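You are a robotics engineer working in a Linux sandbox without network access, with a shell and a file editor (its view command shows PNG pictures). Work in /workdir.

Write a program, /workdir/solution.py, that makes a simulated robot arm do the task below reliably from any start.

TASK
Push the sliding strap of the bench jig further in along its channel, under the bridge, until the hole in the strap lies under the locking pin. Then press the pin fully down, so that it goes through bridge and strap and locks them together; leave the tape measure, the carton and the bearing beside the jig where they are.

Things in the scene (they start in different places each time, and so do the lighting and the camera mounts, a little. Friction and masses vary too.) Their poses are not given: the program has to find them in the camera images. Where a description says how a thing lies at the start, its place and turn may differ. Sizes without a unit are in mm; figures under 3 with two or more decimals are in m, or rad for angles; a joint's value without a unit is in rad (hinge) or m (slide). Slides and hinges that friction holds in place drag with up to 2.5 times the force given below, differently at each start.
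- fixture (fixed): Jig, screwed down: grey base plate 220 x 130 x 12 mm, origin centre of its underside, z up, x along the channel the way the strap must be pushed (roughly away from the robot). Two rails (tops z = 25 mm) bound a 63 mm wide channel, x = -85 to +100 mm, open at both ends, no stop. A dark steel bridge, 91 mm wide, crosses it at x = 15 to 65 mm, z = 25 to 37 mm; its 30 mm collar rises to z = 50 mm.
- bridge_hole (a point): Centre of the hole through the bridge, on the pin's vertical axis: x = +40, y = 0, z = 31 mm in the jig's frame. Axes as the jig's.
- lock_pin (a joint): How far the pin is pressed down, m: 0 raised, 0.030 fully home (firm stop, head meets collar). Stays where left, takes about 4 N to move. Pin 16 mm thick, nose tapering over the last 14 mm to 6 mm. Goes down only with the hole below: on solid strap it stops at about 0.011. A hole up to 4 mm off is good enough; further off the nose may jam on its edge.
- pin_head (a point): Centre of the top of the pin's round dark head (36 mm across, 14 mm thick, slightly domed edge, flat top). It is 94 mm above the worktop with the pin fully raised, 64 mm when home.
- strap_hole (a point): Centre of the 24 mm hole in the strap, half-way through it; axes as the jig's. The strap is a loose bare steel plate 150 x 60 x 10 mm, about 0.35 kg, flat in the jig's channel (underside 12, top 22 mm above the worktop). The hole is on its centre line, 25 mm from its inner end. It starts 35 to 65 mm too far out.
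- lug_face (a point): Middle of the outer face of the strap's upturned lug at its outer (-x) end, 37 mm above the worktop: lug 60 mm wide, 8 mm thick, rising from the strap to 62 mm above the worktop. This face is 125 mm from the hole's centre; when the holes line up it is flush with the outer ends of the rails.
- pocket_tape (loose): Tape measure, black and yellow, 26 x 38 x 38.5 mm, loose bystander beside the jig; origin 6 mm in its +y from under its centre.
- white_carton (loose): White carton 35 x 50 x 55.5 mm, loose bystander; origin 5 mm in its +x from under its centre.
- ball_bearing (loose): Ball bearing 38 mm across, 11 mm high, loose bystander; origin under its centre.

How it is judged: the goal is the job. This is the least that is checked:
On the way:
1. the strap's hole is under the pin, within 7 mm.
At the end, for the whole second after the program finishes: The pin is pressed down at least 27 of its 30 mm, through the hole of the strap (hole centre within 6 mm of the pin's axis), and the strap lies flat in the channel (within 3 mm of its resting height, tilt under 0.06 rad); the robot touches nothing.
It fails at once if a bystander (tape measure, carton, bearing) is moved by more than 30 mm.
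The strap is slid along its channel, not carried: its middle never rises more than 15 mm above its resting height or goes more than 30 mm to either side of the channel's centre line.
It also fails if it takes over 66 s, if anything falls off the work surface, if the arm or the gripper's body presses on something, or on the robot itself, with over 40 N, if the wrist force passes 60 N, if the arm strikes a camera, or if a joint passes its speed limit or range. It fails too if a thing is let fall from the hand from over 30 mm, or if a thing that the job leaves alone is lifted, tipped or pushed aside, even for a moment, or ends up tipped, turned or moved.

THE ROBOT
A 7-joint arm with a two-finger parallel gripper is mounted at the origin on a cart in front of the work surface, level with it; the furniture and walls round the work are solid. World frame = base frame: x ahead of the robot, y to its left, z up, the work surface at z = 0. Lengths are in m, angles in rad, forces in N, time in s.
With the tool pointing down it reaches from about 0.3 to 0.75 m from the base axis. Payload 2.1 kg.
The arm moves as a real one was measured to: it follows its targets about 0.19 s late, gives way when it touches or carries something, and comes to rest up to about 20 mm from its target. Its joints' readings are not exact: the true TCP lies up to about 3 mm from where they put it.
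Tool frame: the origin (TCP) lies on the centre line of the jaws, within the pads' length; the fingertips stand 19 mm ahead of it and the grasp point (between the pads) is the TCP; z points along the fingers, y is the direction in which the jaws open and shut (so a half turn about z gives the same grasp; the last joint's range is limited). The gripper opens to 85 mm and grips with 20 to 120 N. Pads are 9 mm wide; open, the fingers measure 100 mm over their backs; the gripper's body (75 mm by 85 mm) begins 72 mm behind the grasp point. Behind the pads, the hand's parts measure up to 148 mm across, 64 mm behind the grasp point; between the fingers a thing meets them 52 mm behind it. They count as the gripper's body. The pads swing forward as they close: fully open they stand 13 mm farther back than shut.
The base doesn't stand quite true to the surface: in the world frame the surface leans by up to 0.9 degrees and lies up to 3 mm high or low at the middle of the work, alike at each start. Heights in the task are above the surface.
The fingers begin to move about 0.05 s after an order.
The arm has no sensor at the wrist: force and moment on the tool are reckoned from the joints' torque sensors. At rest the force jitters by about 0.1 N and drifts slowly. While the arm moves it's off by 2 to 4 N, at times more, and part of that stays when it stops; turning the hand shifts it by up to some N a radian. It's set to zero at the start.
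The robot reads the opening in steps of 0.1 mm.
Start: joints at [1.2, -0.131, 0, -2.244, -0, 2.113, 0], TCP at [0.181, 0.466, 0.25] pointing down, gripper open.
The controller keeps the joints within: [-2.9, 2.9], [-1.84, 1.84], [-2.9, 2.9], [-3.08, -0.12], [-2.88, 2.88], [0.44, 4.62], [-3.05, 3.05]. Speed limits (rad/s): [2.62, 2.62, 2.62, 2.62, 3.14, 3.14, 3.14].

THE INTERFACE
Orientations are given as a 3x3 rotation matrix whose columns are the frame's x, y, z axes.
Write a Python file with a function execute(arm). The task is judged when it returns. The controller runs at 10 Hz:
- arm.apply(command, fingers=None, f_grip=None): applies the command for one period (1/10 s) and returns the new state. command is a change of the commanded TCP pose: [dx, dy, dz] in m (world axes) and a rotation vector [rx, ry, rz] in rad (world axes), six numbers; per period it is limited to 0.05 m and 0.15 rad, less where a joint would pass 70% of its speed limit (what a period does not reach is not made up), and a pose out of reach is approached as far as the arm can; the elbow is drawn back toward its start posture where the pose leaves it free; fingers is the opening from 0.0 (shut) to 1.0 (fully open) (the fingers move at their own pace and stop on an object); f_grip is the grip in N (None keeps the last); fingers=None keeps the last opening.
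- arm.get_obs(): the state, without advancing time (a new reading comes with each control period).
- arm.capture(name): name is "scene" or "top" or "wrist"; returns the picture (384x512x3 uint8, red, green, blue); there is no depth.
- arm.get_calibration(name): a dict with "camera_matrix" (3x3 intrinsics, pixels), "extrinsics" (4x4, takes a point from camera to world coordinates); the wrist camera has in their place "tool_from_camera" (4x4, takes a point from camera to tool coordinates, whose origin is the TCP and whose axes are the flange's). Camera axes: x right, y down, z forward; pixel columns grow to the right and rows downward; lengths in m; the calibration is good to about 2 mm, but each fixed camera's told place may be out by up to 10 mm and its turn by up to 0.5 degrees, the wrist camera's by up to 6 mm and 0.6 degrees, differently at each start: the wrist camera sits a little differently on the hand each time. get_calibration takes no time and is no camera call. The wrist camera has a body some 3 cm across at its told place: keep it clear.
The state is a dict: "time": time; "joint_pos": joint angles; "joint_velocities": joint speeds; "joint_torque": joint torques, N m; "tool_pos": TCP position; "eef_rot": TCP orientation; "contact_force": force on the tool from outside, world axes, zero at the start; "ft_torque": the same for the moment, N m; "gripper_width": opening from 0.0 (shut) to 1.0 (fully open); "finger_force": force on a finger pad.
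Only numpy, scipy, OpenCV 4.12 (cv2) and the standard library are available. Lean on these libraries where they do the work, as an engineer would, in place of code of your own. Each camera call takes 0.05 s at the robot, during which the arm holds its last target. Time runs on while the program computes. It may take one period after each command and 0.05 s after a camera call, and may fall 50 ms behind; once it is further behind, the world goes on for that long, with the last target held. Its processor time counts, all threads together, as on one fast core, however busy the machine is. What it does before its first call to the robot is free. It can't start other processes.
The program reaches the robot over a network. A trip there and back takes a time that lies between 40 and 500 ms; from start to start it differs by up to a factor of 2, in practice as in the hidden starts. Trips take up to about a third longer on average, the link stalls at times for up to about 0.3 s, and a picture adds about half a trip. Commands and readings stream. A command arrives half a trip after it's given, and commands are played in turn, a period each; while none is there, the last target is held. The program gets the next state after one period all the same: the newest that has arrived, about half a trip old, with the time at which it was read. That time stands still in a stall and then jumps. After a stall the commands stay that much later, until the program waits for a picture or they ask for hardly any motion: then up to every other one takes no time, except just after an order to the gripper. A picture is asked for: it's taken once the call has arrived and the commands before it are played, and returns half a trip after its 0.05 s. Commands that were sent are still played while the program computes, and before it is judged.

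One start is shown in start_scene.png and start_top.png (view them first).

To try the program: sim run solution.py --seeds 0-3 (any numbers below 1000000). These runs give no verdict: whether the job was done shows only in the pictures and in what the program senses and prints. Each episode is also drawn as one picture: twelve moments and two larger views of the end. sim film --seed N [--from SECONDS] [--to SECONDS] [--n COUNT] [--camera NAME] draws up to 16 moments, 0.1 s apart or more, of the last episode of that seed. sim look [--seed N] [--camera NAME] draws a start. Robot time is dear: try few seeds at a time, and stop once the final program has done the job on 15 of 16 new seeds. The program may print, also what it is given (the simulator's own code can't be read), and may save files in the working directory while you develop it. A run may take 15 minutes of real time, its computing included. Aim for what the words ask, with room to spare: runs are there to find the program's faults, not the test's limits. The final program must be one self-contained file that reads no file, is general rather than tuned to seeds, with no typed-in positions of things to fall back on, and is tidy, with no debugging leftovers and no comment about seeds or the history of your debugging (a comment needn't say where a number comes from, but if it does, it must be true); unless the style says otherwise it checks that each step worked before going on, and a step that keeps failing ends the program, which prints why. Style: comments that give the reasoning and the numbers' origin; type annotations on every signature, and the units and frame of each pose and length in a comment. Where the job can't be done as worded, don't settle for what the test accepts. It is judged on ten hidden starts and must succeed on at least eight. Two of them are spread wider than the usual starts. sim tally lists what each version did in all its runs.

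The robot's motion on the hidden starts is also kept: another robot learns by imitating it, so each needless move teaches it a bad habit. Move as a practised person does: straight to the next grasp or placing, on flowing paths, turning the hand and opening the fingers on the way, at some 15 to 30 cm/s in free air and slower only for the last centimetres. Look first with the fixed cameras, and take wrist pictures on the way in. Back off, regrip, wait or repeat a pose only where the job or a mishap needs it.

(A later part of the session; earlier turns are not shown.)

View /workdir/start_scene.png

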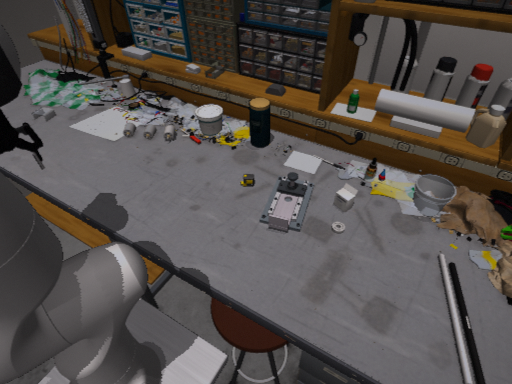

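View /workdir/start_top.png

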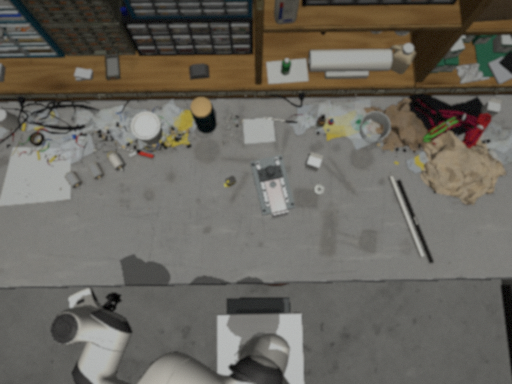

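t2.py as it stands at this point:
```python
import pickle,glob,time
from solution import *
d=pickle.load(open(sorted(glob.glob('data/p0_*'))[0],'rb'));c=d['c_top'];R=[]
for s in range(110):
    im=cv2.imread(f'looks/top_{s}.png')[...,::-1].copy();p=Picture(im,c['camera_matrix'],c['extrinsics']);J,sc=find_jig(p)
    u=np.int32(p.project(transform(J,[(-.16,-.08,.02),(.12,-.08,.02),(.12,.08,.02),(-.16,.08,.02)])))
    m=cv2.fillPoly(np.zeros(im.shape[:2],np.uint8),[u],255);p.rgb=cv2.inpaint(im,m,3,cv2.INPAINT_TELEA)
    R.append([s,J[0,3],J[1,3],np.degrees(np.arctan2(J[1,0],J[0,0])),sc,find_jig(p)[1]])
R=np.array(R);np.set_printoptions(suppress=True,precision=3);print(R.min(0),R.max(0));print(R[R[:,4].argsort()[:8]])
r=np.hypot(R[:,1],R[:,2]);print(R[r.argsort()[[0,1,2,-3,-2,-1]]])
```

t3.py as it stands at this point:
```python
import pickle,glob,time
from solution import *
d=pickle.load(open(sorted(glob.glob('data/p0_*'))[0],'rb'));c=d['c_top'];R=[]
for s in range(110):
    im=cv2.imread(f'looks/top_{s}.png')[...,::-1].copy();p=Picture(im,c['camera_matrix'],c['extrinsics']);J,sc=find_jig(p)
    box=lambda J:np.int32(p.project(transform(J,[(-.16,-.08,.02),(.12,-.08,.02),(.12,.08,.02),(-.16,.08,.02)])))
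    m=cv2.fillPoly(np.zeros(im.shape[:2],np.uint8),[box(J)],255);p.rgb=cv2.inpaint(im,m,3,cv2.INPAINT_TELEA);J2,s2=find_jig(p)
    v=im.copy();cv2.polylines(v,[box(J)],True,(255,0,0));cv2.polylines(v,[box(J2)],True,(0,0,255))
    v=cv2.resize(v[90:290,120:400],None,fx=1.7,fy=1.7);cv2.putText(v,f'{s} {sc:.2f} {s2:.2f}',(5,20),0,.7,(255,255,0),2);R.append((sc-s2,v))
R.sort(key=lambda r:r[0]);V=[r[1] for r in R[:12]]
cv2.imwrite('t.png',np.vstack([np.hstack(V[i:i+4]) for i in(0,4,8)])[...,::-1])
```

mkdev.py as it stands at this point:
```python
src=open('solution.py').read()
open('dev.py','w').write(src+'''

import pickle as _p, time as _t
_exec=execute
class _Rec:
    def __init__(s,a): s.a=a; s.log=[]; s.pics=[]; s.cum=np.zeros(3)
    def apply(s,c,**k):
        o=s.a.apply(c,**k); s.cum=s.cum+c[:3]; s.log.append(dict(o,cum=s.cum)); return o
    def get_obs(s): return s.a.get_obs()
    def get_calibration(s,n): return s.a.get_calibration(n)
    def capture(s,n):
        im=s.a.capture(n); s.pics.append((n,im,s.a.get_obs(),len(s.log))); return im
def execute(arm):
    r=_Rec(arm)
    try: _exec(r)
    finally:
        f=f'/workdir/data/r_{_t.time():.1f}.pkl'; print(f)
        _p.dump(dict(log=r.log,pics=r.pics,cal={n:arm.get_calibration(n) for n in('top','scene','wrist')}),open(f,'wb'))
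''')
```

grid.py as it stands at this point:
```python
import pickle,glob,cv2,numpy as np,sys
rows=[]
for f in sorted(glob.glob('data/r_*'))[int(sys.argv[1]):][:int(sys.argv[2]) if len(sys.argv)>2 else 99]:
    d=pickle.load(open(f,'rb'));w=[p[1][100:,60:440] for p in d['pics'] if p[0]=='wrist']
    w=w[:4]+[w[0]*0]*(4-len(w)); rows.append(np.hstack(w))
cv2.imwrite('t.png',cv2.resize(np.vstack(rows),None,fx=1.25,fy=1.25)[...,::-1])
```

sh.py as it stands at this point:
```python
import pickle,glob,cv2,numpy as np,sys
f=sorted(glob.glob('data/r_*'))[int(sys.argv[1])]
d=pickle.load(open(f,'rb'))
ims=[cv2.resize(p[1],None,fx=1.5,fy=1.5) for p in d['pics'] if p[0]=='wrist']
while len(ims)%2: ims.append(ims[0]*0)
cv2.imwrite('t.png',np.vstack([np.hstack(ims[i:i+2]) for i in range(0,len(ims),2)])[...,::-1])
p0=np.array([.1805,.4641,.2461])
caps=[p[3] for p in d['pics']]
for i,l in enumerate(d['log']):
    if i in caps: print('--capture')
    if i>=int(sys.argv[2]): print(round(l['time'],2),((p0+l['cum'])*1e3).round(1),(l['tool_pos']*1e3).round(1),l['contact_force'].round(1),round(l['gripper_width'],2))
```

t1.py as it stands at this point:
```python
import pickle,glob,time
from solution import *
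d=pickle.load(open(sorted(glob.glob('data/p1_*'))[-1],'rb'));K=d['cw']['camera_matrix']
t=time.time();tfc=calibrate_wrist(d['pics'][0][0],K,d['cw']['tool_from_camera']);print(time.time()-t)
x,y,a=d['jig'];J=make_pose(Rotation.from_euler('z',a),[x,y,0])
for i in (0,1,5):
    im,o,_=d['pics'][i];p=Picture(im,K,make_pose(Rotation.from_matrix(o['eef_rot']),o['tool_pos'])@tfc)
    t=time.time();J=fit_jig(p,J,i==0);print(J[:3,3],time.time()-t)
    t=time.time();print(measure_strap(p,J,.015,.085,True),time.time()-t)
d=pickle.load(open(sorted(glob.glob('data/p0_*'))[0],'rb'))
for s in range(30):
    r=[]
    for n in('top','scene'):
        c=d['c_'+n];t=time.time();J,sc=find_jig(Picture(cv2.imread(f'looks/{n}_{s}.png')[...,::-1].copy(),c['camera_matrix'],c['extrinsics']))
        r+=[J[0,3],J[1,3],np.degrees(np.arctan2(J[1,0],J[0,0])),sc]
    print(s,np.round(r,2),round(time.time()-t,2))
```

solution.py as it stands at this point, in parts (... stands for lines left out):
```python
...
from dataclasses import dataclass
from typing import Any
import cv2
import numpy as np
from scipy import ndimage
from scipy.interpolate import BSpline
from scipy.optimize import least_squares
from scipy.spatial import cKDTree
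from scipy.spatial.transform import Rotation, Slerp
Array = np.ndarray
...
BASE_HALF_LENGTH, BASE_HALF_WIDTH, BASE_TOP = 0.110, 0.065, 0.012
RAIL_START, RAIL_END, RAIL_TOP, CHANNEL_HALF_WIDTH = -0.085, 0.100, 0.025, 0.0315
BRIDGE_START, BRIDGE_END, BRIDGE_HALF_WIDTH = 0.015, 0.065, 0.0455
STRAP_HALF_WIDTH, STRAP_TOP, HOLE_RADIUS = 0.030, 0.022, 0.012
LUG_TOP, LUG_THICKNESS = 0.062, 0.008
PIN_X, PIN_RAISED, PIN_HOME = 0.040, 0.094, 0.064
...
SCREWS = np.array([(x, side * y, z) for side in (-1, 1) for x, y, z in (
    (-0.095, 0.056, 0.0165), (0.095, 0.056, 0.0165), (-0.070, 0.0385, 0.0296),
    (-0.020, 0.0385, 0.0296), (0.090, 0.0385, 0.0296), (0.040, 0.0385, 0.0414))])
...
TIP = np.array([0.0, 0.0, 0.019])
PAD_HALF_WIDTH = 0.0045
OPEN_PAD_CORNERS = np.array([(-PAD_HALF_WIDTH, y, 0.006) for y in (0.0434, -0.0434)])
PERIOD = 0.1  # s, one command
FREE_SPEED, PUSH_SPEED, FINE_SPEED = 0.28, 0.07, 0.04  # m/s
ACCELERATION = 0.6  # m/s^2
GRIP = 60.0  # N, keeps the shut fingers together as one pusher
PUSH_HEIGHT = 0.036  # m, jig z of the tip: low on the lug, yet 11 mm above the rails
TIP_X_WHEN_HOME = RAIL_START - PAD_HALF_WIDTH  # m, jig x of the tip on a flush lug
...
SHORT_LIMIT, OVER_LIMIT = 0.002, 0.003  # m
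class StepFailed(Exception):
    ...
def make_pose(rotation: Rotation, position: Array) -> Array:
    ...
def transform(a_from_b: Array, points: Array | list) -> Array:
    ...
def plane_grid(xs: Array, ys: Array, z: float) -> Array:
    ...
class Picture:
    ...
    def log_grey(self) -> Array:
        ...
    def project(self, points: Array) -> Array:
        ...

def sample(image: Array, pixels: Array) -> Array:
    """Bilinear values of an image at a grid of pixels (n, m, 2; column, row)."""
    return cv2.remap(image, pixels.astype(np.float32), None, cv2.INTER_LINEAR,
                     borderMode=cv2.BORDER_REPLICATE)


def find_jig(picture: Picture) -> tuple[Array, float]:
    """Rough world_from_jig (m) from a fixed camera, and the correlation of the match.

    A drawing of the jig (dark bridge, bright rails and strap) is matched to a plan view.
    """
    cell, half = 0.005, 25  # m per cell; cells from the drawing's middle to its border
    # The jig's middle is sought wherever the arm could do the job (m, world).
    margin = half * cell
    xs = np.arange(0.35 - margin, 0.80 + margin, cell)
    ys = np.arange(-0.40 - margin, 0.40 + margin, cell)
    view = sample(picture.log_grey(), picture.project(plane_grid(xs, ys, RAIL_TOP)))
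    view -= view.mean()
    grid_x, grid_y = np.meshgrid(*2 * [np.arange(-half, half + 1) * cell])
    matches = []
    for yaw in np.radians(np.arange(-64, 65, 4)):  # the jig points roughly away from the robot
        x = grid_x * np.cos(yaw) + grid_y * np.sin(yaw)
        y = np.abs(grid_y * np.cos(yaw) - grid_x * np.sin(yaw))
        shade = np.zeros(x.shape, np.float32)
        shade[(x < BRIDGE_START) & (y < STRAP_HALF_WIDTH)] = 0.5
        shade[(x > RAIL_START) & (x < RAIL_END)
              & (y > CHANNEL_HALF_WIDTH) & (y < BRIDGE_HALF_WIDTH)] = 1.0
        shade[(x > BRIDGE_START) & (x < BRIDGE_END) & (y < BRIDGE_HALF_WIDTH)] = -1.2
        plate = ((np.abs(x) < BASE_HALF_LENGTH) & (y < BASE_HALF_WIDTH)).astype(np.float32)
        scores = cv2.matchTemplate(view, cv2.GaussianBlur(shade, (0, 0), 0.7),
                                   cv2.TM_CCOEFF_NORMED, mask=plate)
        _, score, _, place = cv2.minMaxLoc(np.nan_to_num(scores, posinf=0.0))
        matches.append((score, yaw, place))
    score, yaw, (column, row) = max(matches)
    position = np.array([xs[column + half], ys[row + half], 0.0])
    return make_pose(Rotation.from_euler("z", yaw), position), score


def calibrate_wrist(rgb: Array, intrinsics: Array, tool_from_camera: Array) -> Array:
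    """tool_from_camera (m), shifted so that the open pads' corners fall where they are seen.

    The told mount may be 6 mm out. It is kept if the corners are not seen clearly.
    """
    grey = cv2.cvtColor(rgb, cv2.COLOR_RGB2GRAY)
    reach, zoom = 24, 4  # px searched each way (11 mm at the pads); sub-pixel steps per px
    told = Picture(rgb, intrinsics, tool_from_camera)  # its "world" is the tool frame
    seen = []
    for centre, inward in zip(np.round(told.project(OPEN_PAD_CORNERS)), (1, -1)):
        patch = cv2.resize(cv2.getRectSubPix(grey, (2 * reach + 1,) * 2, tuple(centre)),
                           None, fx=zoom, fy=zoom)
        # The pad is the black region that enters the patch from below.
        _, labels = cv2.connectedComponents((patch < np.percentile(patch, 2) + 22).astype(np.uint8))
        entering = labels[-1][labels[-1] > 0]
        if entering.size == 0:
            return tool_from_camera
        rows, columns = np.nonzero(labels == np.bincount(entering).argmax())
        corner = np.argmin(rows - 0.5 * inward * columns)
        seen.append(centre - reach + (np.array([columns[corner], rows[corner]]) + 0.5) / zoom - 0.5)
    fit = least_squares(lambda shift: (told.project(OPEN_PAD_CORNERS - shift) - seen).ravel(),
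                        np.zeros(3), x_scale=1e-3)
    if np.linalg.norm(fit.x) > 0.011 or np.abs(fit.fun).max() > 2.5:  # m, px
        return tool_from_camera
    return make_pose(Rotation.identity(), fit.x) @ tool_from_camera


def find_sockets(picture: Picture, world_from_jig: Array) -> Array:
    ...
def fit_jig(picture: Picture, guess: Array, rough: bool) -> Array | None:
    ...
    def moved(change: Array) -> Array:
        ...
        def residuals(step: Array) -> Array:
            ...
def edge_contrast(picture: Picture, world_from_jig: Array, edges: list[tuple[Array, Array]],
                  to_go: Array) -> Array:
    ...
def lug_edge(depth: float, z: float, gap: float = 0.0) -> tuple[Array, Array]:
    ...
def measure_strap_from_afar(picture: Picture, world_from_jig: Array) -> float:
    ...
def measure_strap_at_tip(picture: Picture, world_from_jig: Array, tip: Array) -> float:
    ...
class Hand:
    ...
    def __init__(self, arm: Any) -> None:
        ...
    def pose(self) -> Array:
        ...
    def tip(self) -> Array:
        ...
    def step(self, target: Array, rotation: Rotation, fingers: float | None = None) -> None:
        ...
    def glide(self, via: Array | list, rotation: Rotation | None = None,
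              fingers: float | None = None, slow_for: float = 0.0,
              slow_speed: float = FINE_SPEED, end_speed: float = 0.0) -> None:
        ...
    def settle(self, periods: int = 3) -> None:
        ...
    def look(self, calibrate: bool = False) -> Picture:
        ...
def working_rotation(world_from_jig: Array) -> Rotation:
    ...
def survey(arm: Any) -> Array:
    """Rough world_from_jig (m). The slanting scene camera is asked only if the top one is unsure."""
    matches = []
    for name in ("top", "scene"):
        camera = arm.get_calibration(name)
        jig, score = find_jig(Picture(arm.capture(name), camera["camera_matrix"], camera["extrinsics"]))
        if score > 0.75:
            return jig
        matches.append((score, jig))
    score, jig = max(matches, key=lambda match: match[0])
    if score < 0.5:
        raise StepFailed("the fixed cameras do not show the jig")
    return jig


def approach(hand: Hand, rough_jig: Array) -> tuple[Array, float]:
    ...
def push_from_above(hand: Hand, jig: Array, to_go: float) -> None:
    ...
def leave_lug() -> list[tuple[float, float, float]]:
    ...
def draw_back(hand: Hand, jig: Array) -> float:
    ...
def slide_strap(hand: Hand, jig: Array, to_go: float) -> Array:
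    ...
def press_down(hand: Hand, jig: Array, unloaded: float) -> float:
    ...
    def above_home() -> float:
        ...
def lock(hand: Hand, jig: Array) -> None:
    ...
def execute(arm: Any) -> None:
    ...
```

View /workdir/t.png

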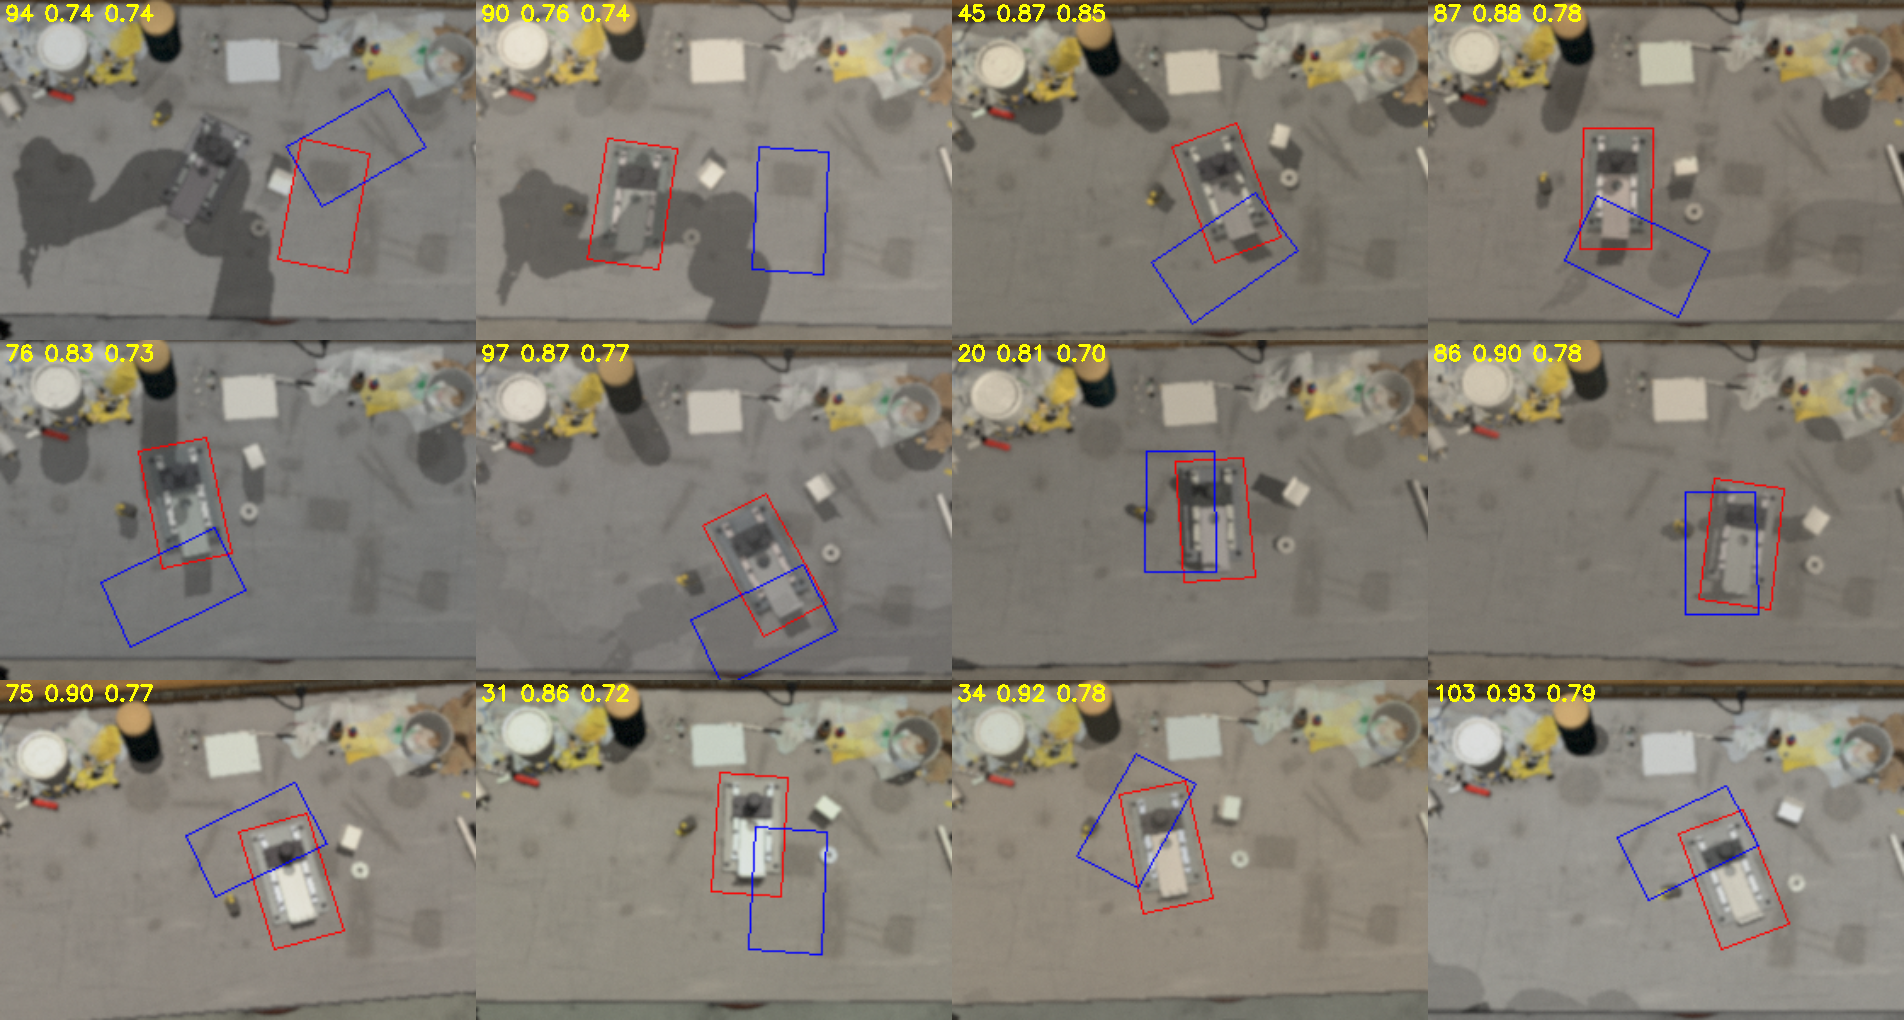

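```bash
cd /workdir; python3 - <<'E'
s=open('solution.py').read()
a=s.index('def find_jig');b=s.index('def calibrate_wrist')
s=s[:a]+'''def fine_detail(plan: Array) -> Array:
    """A plan view without its slow changes of brightness, which are mostly shadows."""
    return plan - cv2.GaussianBlur(plan, (0, 0), 2.5)


def find_jig(picture: Picture) -> tuple[Array, float]:
    """Rough world_from_jig (m) from a fixed camera, and the correlation of the match.

    A drawing of the jig (dark bridge and screws, bright rails) is matched to a plan view.
    """
    cell, half = 0.005, 26  # m per cell; cells from the drawing's middle to its border
    # The jig's middle is sought wherever the arm could do the job (m, world).
    margin = half * cell
    xs = np.arange(0.35 - margin, 0.80 + margin, cell)
    ys = np.arange(-0.40 - margin, 0.40 + margin, cell)
    view = fine_detail(sample(picture.log_grey(), picture.project(plane_grid(xs, ys, RAIL_TOP))))

    size = 2 * half + 1
    fine = (np.arange(5 * size) - (5 * size - 1) / 2) * cell / 5  # drawn at 1 mm, jig frame
    x, y = np.meshgrid(fine, np.abs(fine))
    drawing = np.zeros(x.shape, np.float32)  # rough log brightness against the base plate
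    drawing[(x < BRIDGE_START) & (y < STRAP_HALF_WIDTH)] = 0.25
    drawing[(x > RAIL_START) & (x < RAIL_END)
            & (y > CHANNEL_HALF_WIDTH) & (y < BRIDGE_HALF_WIDTH)] = 0.5
    drawing[(x > BRIDGE_START) & (x < BRIDGE_END) & (y < BRIDGE_HALF_WIDTH)] = -0.6
    for screw_x, screw_y, _ in SCREWS:
        drawing[np.hypot(x - screw_x, y - screw_y) < 0.005] = -0.7
    plate = ((np.abs(x) < BASE_HALF_LENGTH) & (y < BASE_HALF_WIDTH)).astype(np.float32)

    def turned(image: Array, yaw: float) -> Array:
        """A drawing turned by yaw (rad) and brought down to the plan view's cells."""
        turn = cv2.getRotationMatrix2D(((5 * size - 1) / 2,) * 2, -np.degrees(yaw), 1.0)
        return cv2.resize(cv2.warpAffine(image, turn, image.shape), (size, size),
                          interpolation=cv2.INTER_AREA)

    matches = []
    for yaw in np.radians(np.arange(-64, 65, 4)):  # the jig points roughly away from the robot
        mask = turned(plate, yaw)
        template = mask * fine_detail(cv2.GaussianBlur(turned(drawing, yaw), (0, 0), 0.7))
        # The floor under the view's contrast keeps faint stains on the bench from scoring.
        energy = cv2.matchTemplate(view ** 2 + 0.05 ** 2, mask, cv2.TM_CCORR)
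        scores = cv2.matchTemplate(view, template / np.linalg.norm(template), cv2.TM_CCORR)
        _, score, _, place = cv2.minMaxLoc(scores / np.sqrt(energy))
        matches.append((score, yaw, place))
    score, yaw, (column, row) = max(matches)
    position = np.array([xs[column + half], ys[row + half], 0.0])
    return make_pose(Rotation.from_euler("z", yaw), position), score


'''+s[b:]
open('solution.py','w').write(s)
E
python3 t2.py; python3 t3.py; cat > t4.py <<'E'
import pickle,glob,time
from solution import *
d=pickle.load(open(sorted(glob.glob('data/p0_*'))[0],'rb'))
import os
for s in (90,94): os.system(f"mv $(sim look --seed {s} --camera scene | awk '{{print $2}}') looks/scene_{s}.png")
for s in list(range(0,30))+[90,94]:
    r=[]
    for n in('top','scene'):
        c=d['c_'+n];t=time.time();J,sc=find_jig(Picture(cv2.imread(f'looks/{n}_{s}.png')[...,::-1].copy(),c['camera_matrix'],c['extrinsics']))
        r+=[J[0,3],J[1,3],np.degrees(np.arctan2(J[1,0],J[0,0])),sc]
    print(s,' '.join('%.2f'%v for v in r),round(time.time()-t,2))
E
python3 t4.py
```

View /workdir/t.png

```text
[  0.      0.515  -0.205 -32.      0.528   0.2  ] [109.      0.7     0.26   32.      0.779   0.367]
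[[ 31.      0.685  -0.065  -4.      0.528   0.259]
 [ 42.      0.615  -0.11    8.      0.572   0.219]
 [ 20.      0.615  -0.03    0.      0.59    0.367]
 [ 25.      0.63   -0.12   -8.      0.593   0.25 ]
 [ 64.      0.525   0.095 -12.      0.594   0.22 ]
 [ 94.      0.63    0.09  -28.      0.597   0.271]
 [ 54.      0.64   -0.055   4.      0.603   0.22 ]
 [ 97.      0.515  -0.085  28.      0.604   0.272]]
[[ 97.      0.515  -0.085  28.      0.604   0.272]
 [ 73.      0.53   -0.055  32.      0.629   0.222]
 [ 64.      0.525   0.095 -12.      0.594   0.22 ]
 [ 12.      0.66    0.24  -20.      0.739   0.264]
 [  2.      0.7    -0.085 -24.      0.643   0.282]
 [ 23.      0.69    0.155 -24.      0.682   0.294]]
0 0.67 -0.04 -28.00 0.73 0.67 -0.04 -28.00 0.48 0.11
1 0.66 0.11 28.00 0.62 0.60 0.06 24.00 0.47 0.11
2 0.70 -0.08 -24.00 0.64 0.66 -0.10 -24.00 0.47 0.11
3 0.61 -0.00 4.00 0.74 0.57 -0.04 0.00 0.40 0.11
4 0.55 0.03 -24.00 0.72 0.54 0.00 -24.00 0.54 0.11
5 0.54 0.15 -12.00 0.71 0.48 0.10 -12.00 0.42 0.11
6 0.65 0.04 -8.00 0.61 0.59 -0.01 -8.00 0.44 0.11
7 0.65 0.26 -16.00 0.71 0.57 0.20 -16.00 0.42 0.11
8 0.57 0.05 20.00 0.71 0.52 0.01 16.00 0.50 0.11
9 0.55 -0.09 12.00 0.69 0.53 -0.10 16.00 0.51 0.1
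10 0.62 -0.02 -20.00 0.72 0.57 -0.07 -20.00 0.55 0.1
11 0.59 -0.02 -28.00 0.66 0.58 -0.06 -28.00 0.44 0.1
12 0.66 0.24 -20.00 0.74 0.65 0.22 -20.00 0.50 0.11
13 0.68 0.17 -12.00 0.71 0.66 0.17 -16.00 0.44 0.11
14 0.62 0.01 20.00 0.75 0.58 -0.02 20.00 0.52 0.09
15 0.61 0.12 -24.00 0.65 0.58 0.11 -28.00 0.54 0.11
16 0.63 -0.10 -8.00 0.69 0.59 -0.12 -12.00 0.41 0.1
17 0.66 0.01 -8.00 0.67 0.61 -0.02 -8.00 0.45 0.12
18 0.52 0.17 -28.00 0.77 0.47 0.13 -24.00 0.52 0.11
19 0.61 0.21 -24.00 0.77 0.59 0.16 -28.00 0.52 0.11
20 0.62 -0.03 0.00 0.59 0.57 -0.07 4.00 0.39 0.11
21 0.56 0.13 -24.00 0.73 0.56 0.08 -28.00 0.46 0.11
22 0.61 -0.04 8.00 0.72 0.59 -0.06 8.00 0.45 0.11
23 0.69 0.16 -24.00 0.68 0.67 0.11 -28.00 0.58 0.11
24 0.61 -0.13 0.00 0.68 0.54 -0.14 0.00 0.46 0.11
25 0.63 -0.12 -8.00 0.59 0.76 0.13 -8.00 0.30 0.11
26 0.68 -0.12 12.00 0.73 0.66 -0.14 12.00 0.49 0.11
27 0.62 0.04 -12.00 0.68 0.58 0.00 -12.00 0.43 0.11
28 0.68 0.06 -24.00 0.61 0.64 0.02 -24.00 0.45 0.11
29 0.62 0.04 -12.00 0.68 0.58 0.02 -12.00 0.44 0.11
90 0.57 0.20 -4.00 0.61 0.55 0.14 -4.00 0.46 0.1
94 0.63 0.09 -28.00 0.60 0.61 0.08 -24.00 0.45 0.11
```

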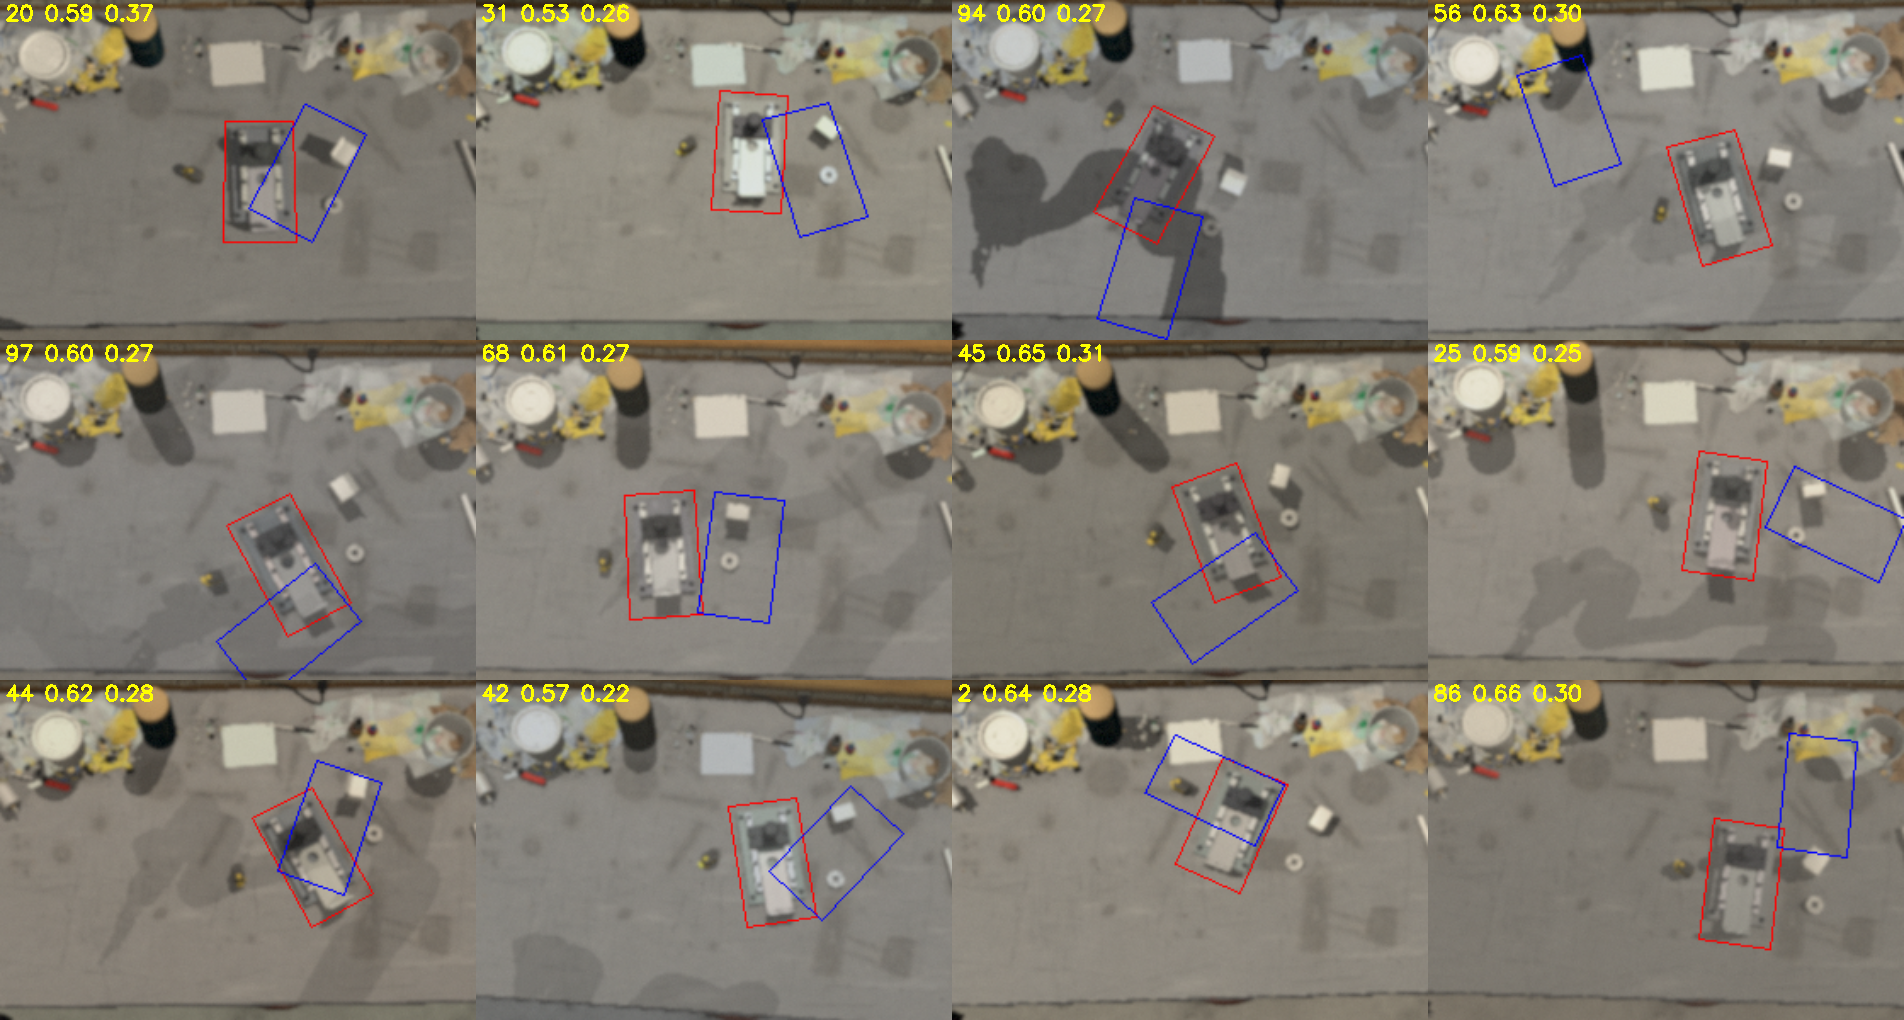

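```bash
cd /workdir; python3 - <<'E'
s=open('solution.py').read()
s=s.replace("if score > 0.75:","if score > 0.45:  # in top pictures the jig scores over 0.5, anything else under 0.4").replace("if score < 0.5:","if score < 0.3:")
open('solution.py','w').write(s)
E
python3 mkdev.py; sim run dev.py --seeds 94,97,23,25; python3 replay.py -4; python3 grid.py -4
```

View /workdir/t.png

```text
seed 94: ran (12.1 s, 0.17 s of it while the program computed)
  peaks (forces smoothed over 0.04 s; joint_speed as a share of its limit): {'wrist_N': 21.26, 'joint_speed': 0.25}
  printed:
    strap in place, +0.6 mm to go
    pin home, head measured -0.6 mm from its stop
    /workdir/data/r_1799221246.2.pkl
seed 97: ran (13.85 s, 0.12 s of it while the program computed)
  peaks (forces smoothed over 0.04 s; joint_speed as a share of its limit): {'wrist_N': 30.28, 'joint_speed': 0.41}
  printed:
    strap in place, +0.4 mm to go
    pin home, head measured +0.3 mm from its stop
    /workdir/data/r_1799221252.7.pkl
seed 23: ran (13.32 s, 0.12 s of it while the program computed)
  peaks (forces smoothed over 0.04 s; joint_speed as a share of its limit): {'wrist_N': 26.26, 'joint_speed': 0.29}
  printed:
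    strap in place, +0.7 mm to go
    pin home, head measured -0.8 mm from its stop
    /workdir/data/r_1799221249.8.pkl
seed 25: ran (13.32 s, 0.12 s of it while the program computed)
  peaks (forces smoothed over 0.04 s; joint_speed as a share of its limit): {'wrist_N': 25.63, 'joint_speed': 0.34}
  printed:
    strap in place, +0.1 mm to go
    pin home, head measured +0.9 mm from its stop
    /workdir/data/r_1799221249.2.pkl
seed 23 drawn, picture: /workdir/pics/film_12_23.png
seed 25 drawn, picture: /workdir/pics/film_12_25.png
seed 94 drawn, picture: /workdir/pics/film_12_94.png
seed 97 drawn, picture: /workdir/pics/film_12_97.png
4 run
221246.2.pkl top 0.61 [605.  90.] cal [-1.1 -1.  -3.7]
   far 55.5 screws 8
   t 5.4 screws 4 tip [-96.6  -4.   37.8] touch 7.1 edge 7.6 contrast 0.16
   t 6.3 screws 4 tip [-89.7  -3.1  37.2] touch 0.2 edge 0.6 contrast 0.14
   descent gap 21.9  min z 34.8 q4min -2.55 q7 1.14
   leave: max fwd 0.0 at lugtop -12.6; z before pin 128; touch [37.5 -2.5 95.9] bottom [37.5 -1.8 64. ] F [-8.3 -2.7 18.9] end [ 47.4   6.5 122.2] T 10.6
221249.2.pkl top 0.58 [ 605. -150.] cal [-2.3 -3.9  0.5]
   far 65.0 screws 8
   t 6.5 screws 4 tip [-97.6   4.   37. ] touch 8.1 edge 7.6 contrast 0.18
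   t 7.4 screws 4 tip [-90.5   4.4  36.7] touch 1.0 edge 0.1 contrast 0.17
   descent gap 23.3  min z 35.4 q4min -2.71 q7 0.28
   leave: max fwd 0.0 at lugtop -10.0; z before pin 127; touch [36.3 -0.4 96. ] bottom [36.5  0.1 65.5] F [-13.1   3.5  23.3] end [ 49.4   0.3 116.6] T 11.8
221249.8.pkl top 0.66 [665. 120.] cal [-1.2  0.6  4.7]
   far 45.5 screws 8
   t 5.8 screws 4 tip [-96.1  -1.6  37.7] touch 6.6 edge 6.7 contrast 0.27
   t 6.9 screws 4 tip [-90.3  -0.8  37.3] touch 0.8 edge 0.7 contrast 0.21
   descent gap 22.4  min z 34.3 q4min -2.37 q7 0.96
   leave: max fwd 0.0 at lugtop -11.1; z before pin 129; touch [38.1 -2.2 95.9] bottom [37.2 -2.3 63.6] F [-14.2  -7.7  24.9] end [46.2  4.5 89.5] T 11.6
221252.7.pkl top 0.63 [ 525. -120.] cal [-0.1 -0.4 -2.4]
   far 60.0 screws 9
   t 6.9 screws 4 tip [-94.1   9.   36.8] touch 4.6 edge 4.6 contrast 0.20
   t 7.8 screws 4 tip [-89.8   8.8  36.5] touch 0.3 edge 0.4 contrast 0.18
   descent gap 13.1  min z 36.0 q4min -2.76 q7 1.40
   leave: max fwd 0.0 at lugtop -14.6; z before pin 130; touch [36.8 -1.3 95.8] bottom [37.3 -1.4 64.8] F [-16.8   1.8  26.3] end [ 49.   -7.2 104.3] T 12.2
```

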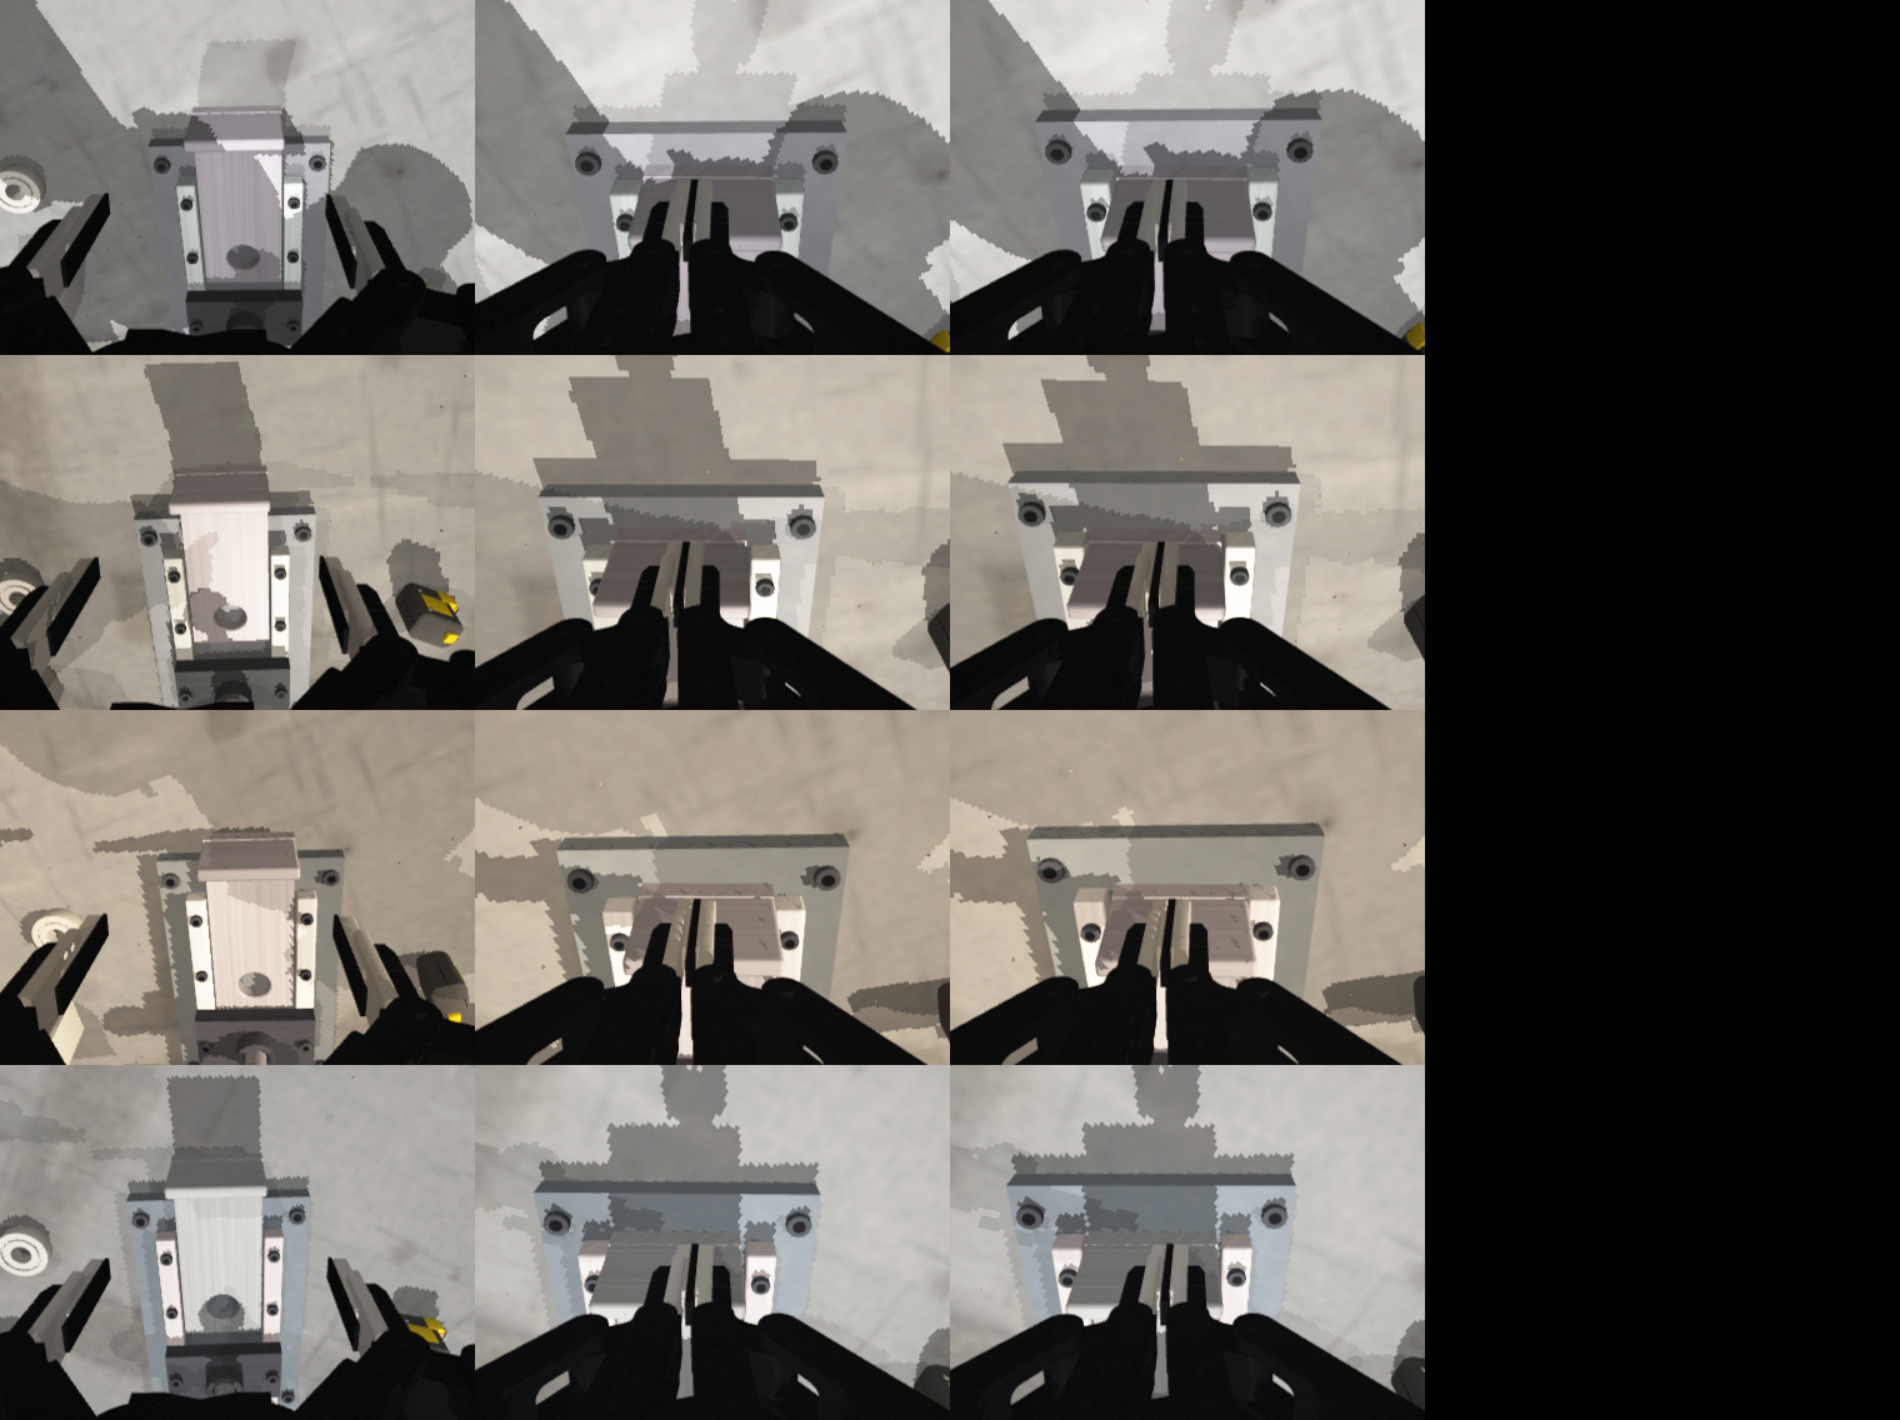

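View /workdir/pics/film_12_97.png

```bash
cd /workdir; python3 sh.py -1 28
```

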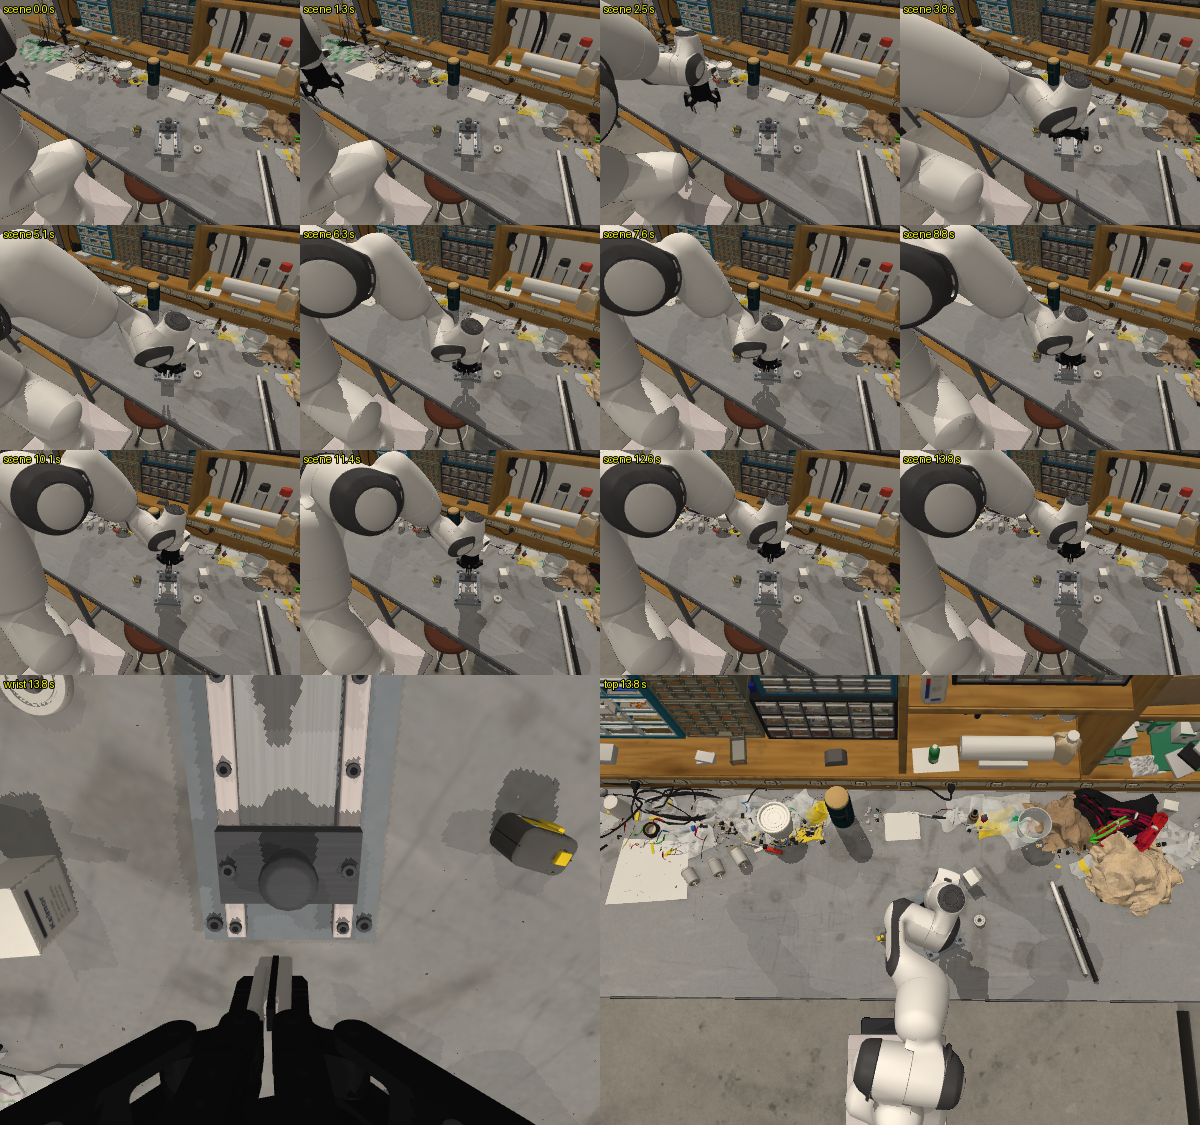

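```text
--capture
3.29 [ 390.  -187.4  154.3] [386.3 -79.7 168.5] [-2.3  0.9 -0.2] 1.0
3.39 [ 389.7 -192.   153.7] [ 384.7 -106.1  164.7] [-2.4  0.2 -1.4] 1.0
3.49 [ 389.7 -192.   153.7] [ 383.4 -130.7  161.7] [-2.6 -0.1 -0.7] 1.0
3.58 [ 389.7 -192.   153.7] [ 382.4 -148.7  159.7] [-3.   0.9  0.8] 1.0
3.7 [ 389.7 -192.   153.7] [ 381.5 -169.1  157.3] [-2.3  0.  -0.9] 1.0
--capture
4.36 [ 388.4 -192.3  149.9] [ 382.8 -184.6  152.8] [-2.7  0.9 -0.1] 1.0
4.46 [ 385.3 -193.1  140.6] [ 382.7 -184.8  152.7] [-2.8  1.5  0.1] 1.0
4.53 [ 380.7 -194.4  125.7] [ 382.6 -184.9  152.7] [-2.8  1.3  0. ] 1.0
4.66 [ 375.  -195.9  104.9] [ 382.7 -185.   152.8] [-2.7  1.3  0.1] 0.89
4.75 [ 370.8 -197.1   82.5] [ 383.  -185.4  152.4] [-2.2  1.4  0.5] 0.73
4.84 [ 370.9 -197.3   65.7] [ 383.3 -186.6  150. ] [-2.   1.2  0.8] 0.57
4.96 [ 373.9 -195.9   55.3] [ 381.5 -187.9  140.3] [-0.6  0.4  1.3] 0.36
5.05 [ 379.2 -193.1   52.3] [ 378.7 -187.4  127.2] [-0.5 -0.2  1.4] 0.2
5.16 [ 385.3 -189.9   52.4] [ 373.8 -186.1  106.8] [-2.  -0.1  0.7] 0.01
5.23 [ 391.4 -186.6   52.5] [ 370.4 -185.5   91.8] [-2.3  0.5 -1. ] 0.0
5.33 [ 397.5 -183.3   52.5] [ 367.9 -185.4   75.6] [-2.3 -0.2 -0.9] 0.0
5.46 [ 403.7 -180.1   52.6] [ 366.7 -185.5   59.1] [-2.5 -1.2 -0.4] 0.0
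5.56 [ 409.8 -176.8   52.6] [ 370.6 -183.9   53.8] [-2.3 -1.  -0.3] 0.0
5.65 [ 415.9 -173.5   52.7] [ 377.5 -180.6   52.8] [-2.3 -0.8 -0.3] 0.0
5.74 [ 422.  -170.2   52.8] [ 384.3 -177.1   53.1] [-2.4 -1.  -1.4] 0.0
5.85 [ 428.1 -167.    52.8] [ 391.1 -174.1   53.7] [-2.8 -0.7 -1.1] 0.0
5.95 [ 434.2 -163.7   52.9] [ 396.6 -171.8   54. ] [-3.  -0.9 -0.6] 0.0
6.03 [ 437.7 -161.8   52.9] [ 400.8 -169.8   54.1] [-2.4 -0.8  0.2] 0.0
6.16 [ 437.7 -161.8   52.9] [ 407.4 -166.5   54.2] [-2.4 -0.4  0. ] 0.0
6.25 [ 437.7 -161.8   52.9] [ 412.7 -163.6   54.3] [-3.  -0.8 -0.8] 0.0
6.35 [ 437.7 -161.8   52.9] [ 418.8 -160.3   54.4] [-3.7 -0.5 -0.5] 0.0
--capture
6.94 [ 439.7 -160.8   53. ] [ 430.6 -155.7   53.9] [-3.9  0.3 -1.1] 0.0
7.05 [ 441.7 -159.7   53. ] [ 430.6 -155.8   54. ] [-3.9  0.3 -0.8] 0.0
7.16 [ 441.7 -159.7   53. ] [ 430.7 -155.6   54. ] [-3.8  0.4 -0.7] 0.0
7.26 [ 441.7 -159.7   53. ] [ 430.8 -155.4   54. ] [-3.9  0.2 -0.8] 0.0
7.35 [ 441.7 -159.7   53. ] [ 431.3 -155.    53.9] [-4.5 -0.5 -0.6] 0.0
--capture
7.93 [ 438.6 -161.2   54.1] [ 434.5 -152.7   53.9] [-3.8 -0.8  0.5] -0.0
8.03 [ 431.  -164.8   58.1] [ 434.5 -152.7   53.9] [-4.  -0.6  0.5] -0.0
8.14 [ 421.6 -169.1   68.7] [ 434.5 -152.7   53.9] [-4.2 -0.7  0.5] -0.0
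8.24 [ 416.6 -171.    88.4] [ 434.5 -152.7   53.9] [-3.9 -0.5  0.6] -0.0
8.34 [ 420.7 -168.4  113.5] [ 434.2 -153.3   53.8] [-3.1 -0.1  0. ] 0.0
8.43 [ 439.  -159.7  130.9] [ 433.1 -156.2   53.8] [-2.   0.6 -1.1] 0.0
8.54 [ 462.4 -149.   139.3] [ 430.  -163.6   55.5] [-2.3 -0.  -2.4] 0.0
8.64 [ 486.9 -137.9  143.1] [ 426.3 -169.9   63. ] [-2.7 -1.4 -3.3] 0.0
8.73 [ 511.6 -126.7  144.8] [ 425.6 -171.9   77.8] [-2.4 -0.9 -2.6] 0.0
8.84 [ 533.9 -116.7  145.2] [ 431.8 -167.6  102.4] [-4.  -0.7 -1.6] 0.0
8.94 [ 551.  -109.1  143.6] [ 446.4 -157.2  124.7] [-3.7 -1.   0.1] 0.0
9.03 [ 559.1 -105.6  136.1] [ 463.8 -145.8  139.6] [-2.7 -1.5 -0.2] 0.0
9.14 [ 559.3 -105.7  128.7] [ 485.7 -131.4  149.9] [-3.7 -0.3  0.3] 0.0
9.24 [ 559.3 -105.8  124.7] [ 505.9 -119.4  153.3] [-2.3  0.8 -1.2] 0.0
9.34 [ 559.4 -105.8  120.9] [ 525.2 -109.6  152.3] [-2.   0.6  0.2] 0.0
9.43 [ 559.5 -105.9  117. ] [ 539.4 -103.3  147.7] [-2.  -1.2  0.2] 0.0
9.52 [ 559.5 -105.9  113.1] [ 546.7 -100.2  140.4] [-1.3  0.6 -0.6] 0.0
9.62 [ 559.6 -106.   109.1] [549.3 -99.7 129.8] [-1.9  0.8 -0.3] 0.0
9.74 [ 559.7 -106.   105.1] [ 549.8 -100.6  121.8] [-2.   1.  -0.4] 0.0
9.83 [ 559.8 -106.1  101.1] [ 550.  -101.1  118. ] [-2.   0.8 -0.2] 0.0
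9.93 [ 559.8 -106.2   97.1] [ 550.2 -101.3  115.2] [-2.4  0.3  0.4] 0.0
10.03 [ 559.9 -106.2   93.1] [ 550.6 -101.5  112.6] [-5.9  0.6  6.9] -0.0
10.13 [ 560.  -106.3   89.1] [ 550.5 -101.5  112.4] [-5.3  0.3  5.9] -0.0
10.23 [ 560.  -106.3   85.1] [ 550.5 -101.6  112.4] [-6.6  0.3  7.6] -0.0
10.33 [ 560.1 -106.4   81.1] [ 550.6 -101.6  111.7] [-6.7  0.5  8.1] -0.0
10.43 [ 560.2 -106.4   77.1] [ 550.6 -101.6  109.7] [-5.9  0.8  8.2] -0.0
10.54 [ 560.3 -106.5   73.1] [ 550.7 -101.6  105.5] [-5.9  0.6  7.9] -0.0
10.63 [ 560.3 -106.5   69.1] [ 550.8 -101.6  101.6] [-6.5  1.1  8.2] -0.0
10.74 [ 560.4 -106.6   65.1] [ 550.9 -101.5   96.7] [-6.4  0.7  8. ] -0.0
10.83 [ 560.5 -106.6   61.1] [ 551.  -101.5   92.8] [-6.2  0.4  6.8] -0.0
10.92 [ 560.6 -106.7   57.1] [ 551.1 -101.5   89.4] [-6.6  1.1  6.3] -0.0
11.04 [ 560.6 -106.8   53.1] [ 551.2 -101.5   84.4] [-6.8  0.5  6.8] -0.0
11.13 [ 560.7 -106.8   49.1] [ 551.3 -101.5   84. ] [-11.5   0.4  14.9] -0.0
11.23 [ 560.6 -106.8   52.7] [ 551.3 -101.6   83.9] [-11.5   1.   14.8] -0.0
11.34 [ 560.5 -106.6   62.2] [ 551.3 -101.6   83.8] [-13.4   1.5  19.4] -0.0
11.44 [ 560.2 -106.4   77.6] [ 551.3 -101.6   83.7] [-15.    1.5  22.9] -0.0
11.53 [ 559.8 -106.1   99.1] [ 551.3 -101.7   83.7] [-16.8   1.8  26.3] -0.0
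11.61 [ 559.4 -105.8  120.6] [ 551.3 -101.7   83.7] [-15.9   1.6  24.5] -0.0
11.74 [ 559.1 -105.6  136.1] [ 551.3 -101.7   84. ] [-13.4   1.5  17.2] -0.0
11.82 [ 558.9 -105.5  145.6] [ 551.4 -101.7   84.2] [-11.8   1.1   9.7] -0.0
11.93 [ 558.9 -105.4  149.1] [ 552.6 -101.9   85.3] [-3.  -0.1 -2.7] 0.0
12.04 [ 558.9 -105.4  149.1] [ 557.1 -102.5   92.5] [-2.6  0.1 -3.4] 0.0
12.13 [ 558.9 -105.4  149.1] [ 560.6 -101.9  105.1] [-1.7  0.4 -2.3] 0.0
12.24 [ 558.9 -105.4  149.1] [ 563.2 -100.8  123.4] [-1.2 -0.  -0.4] 0.0
```

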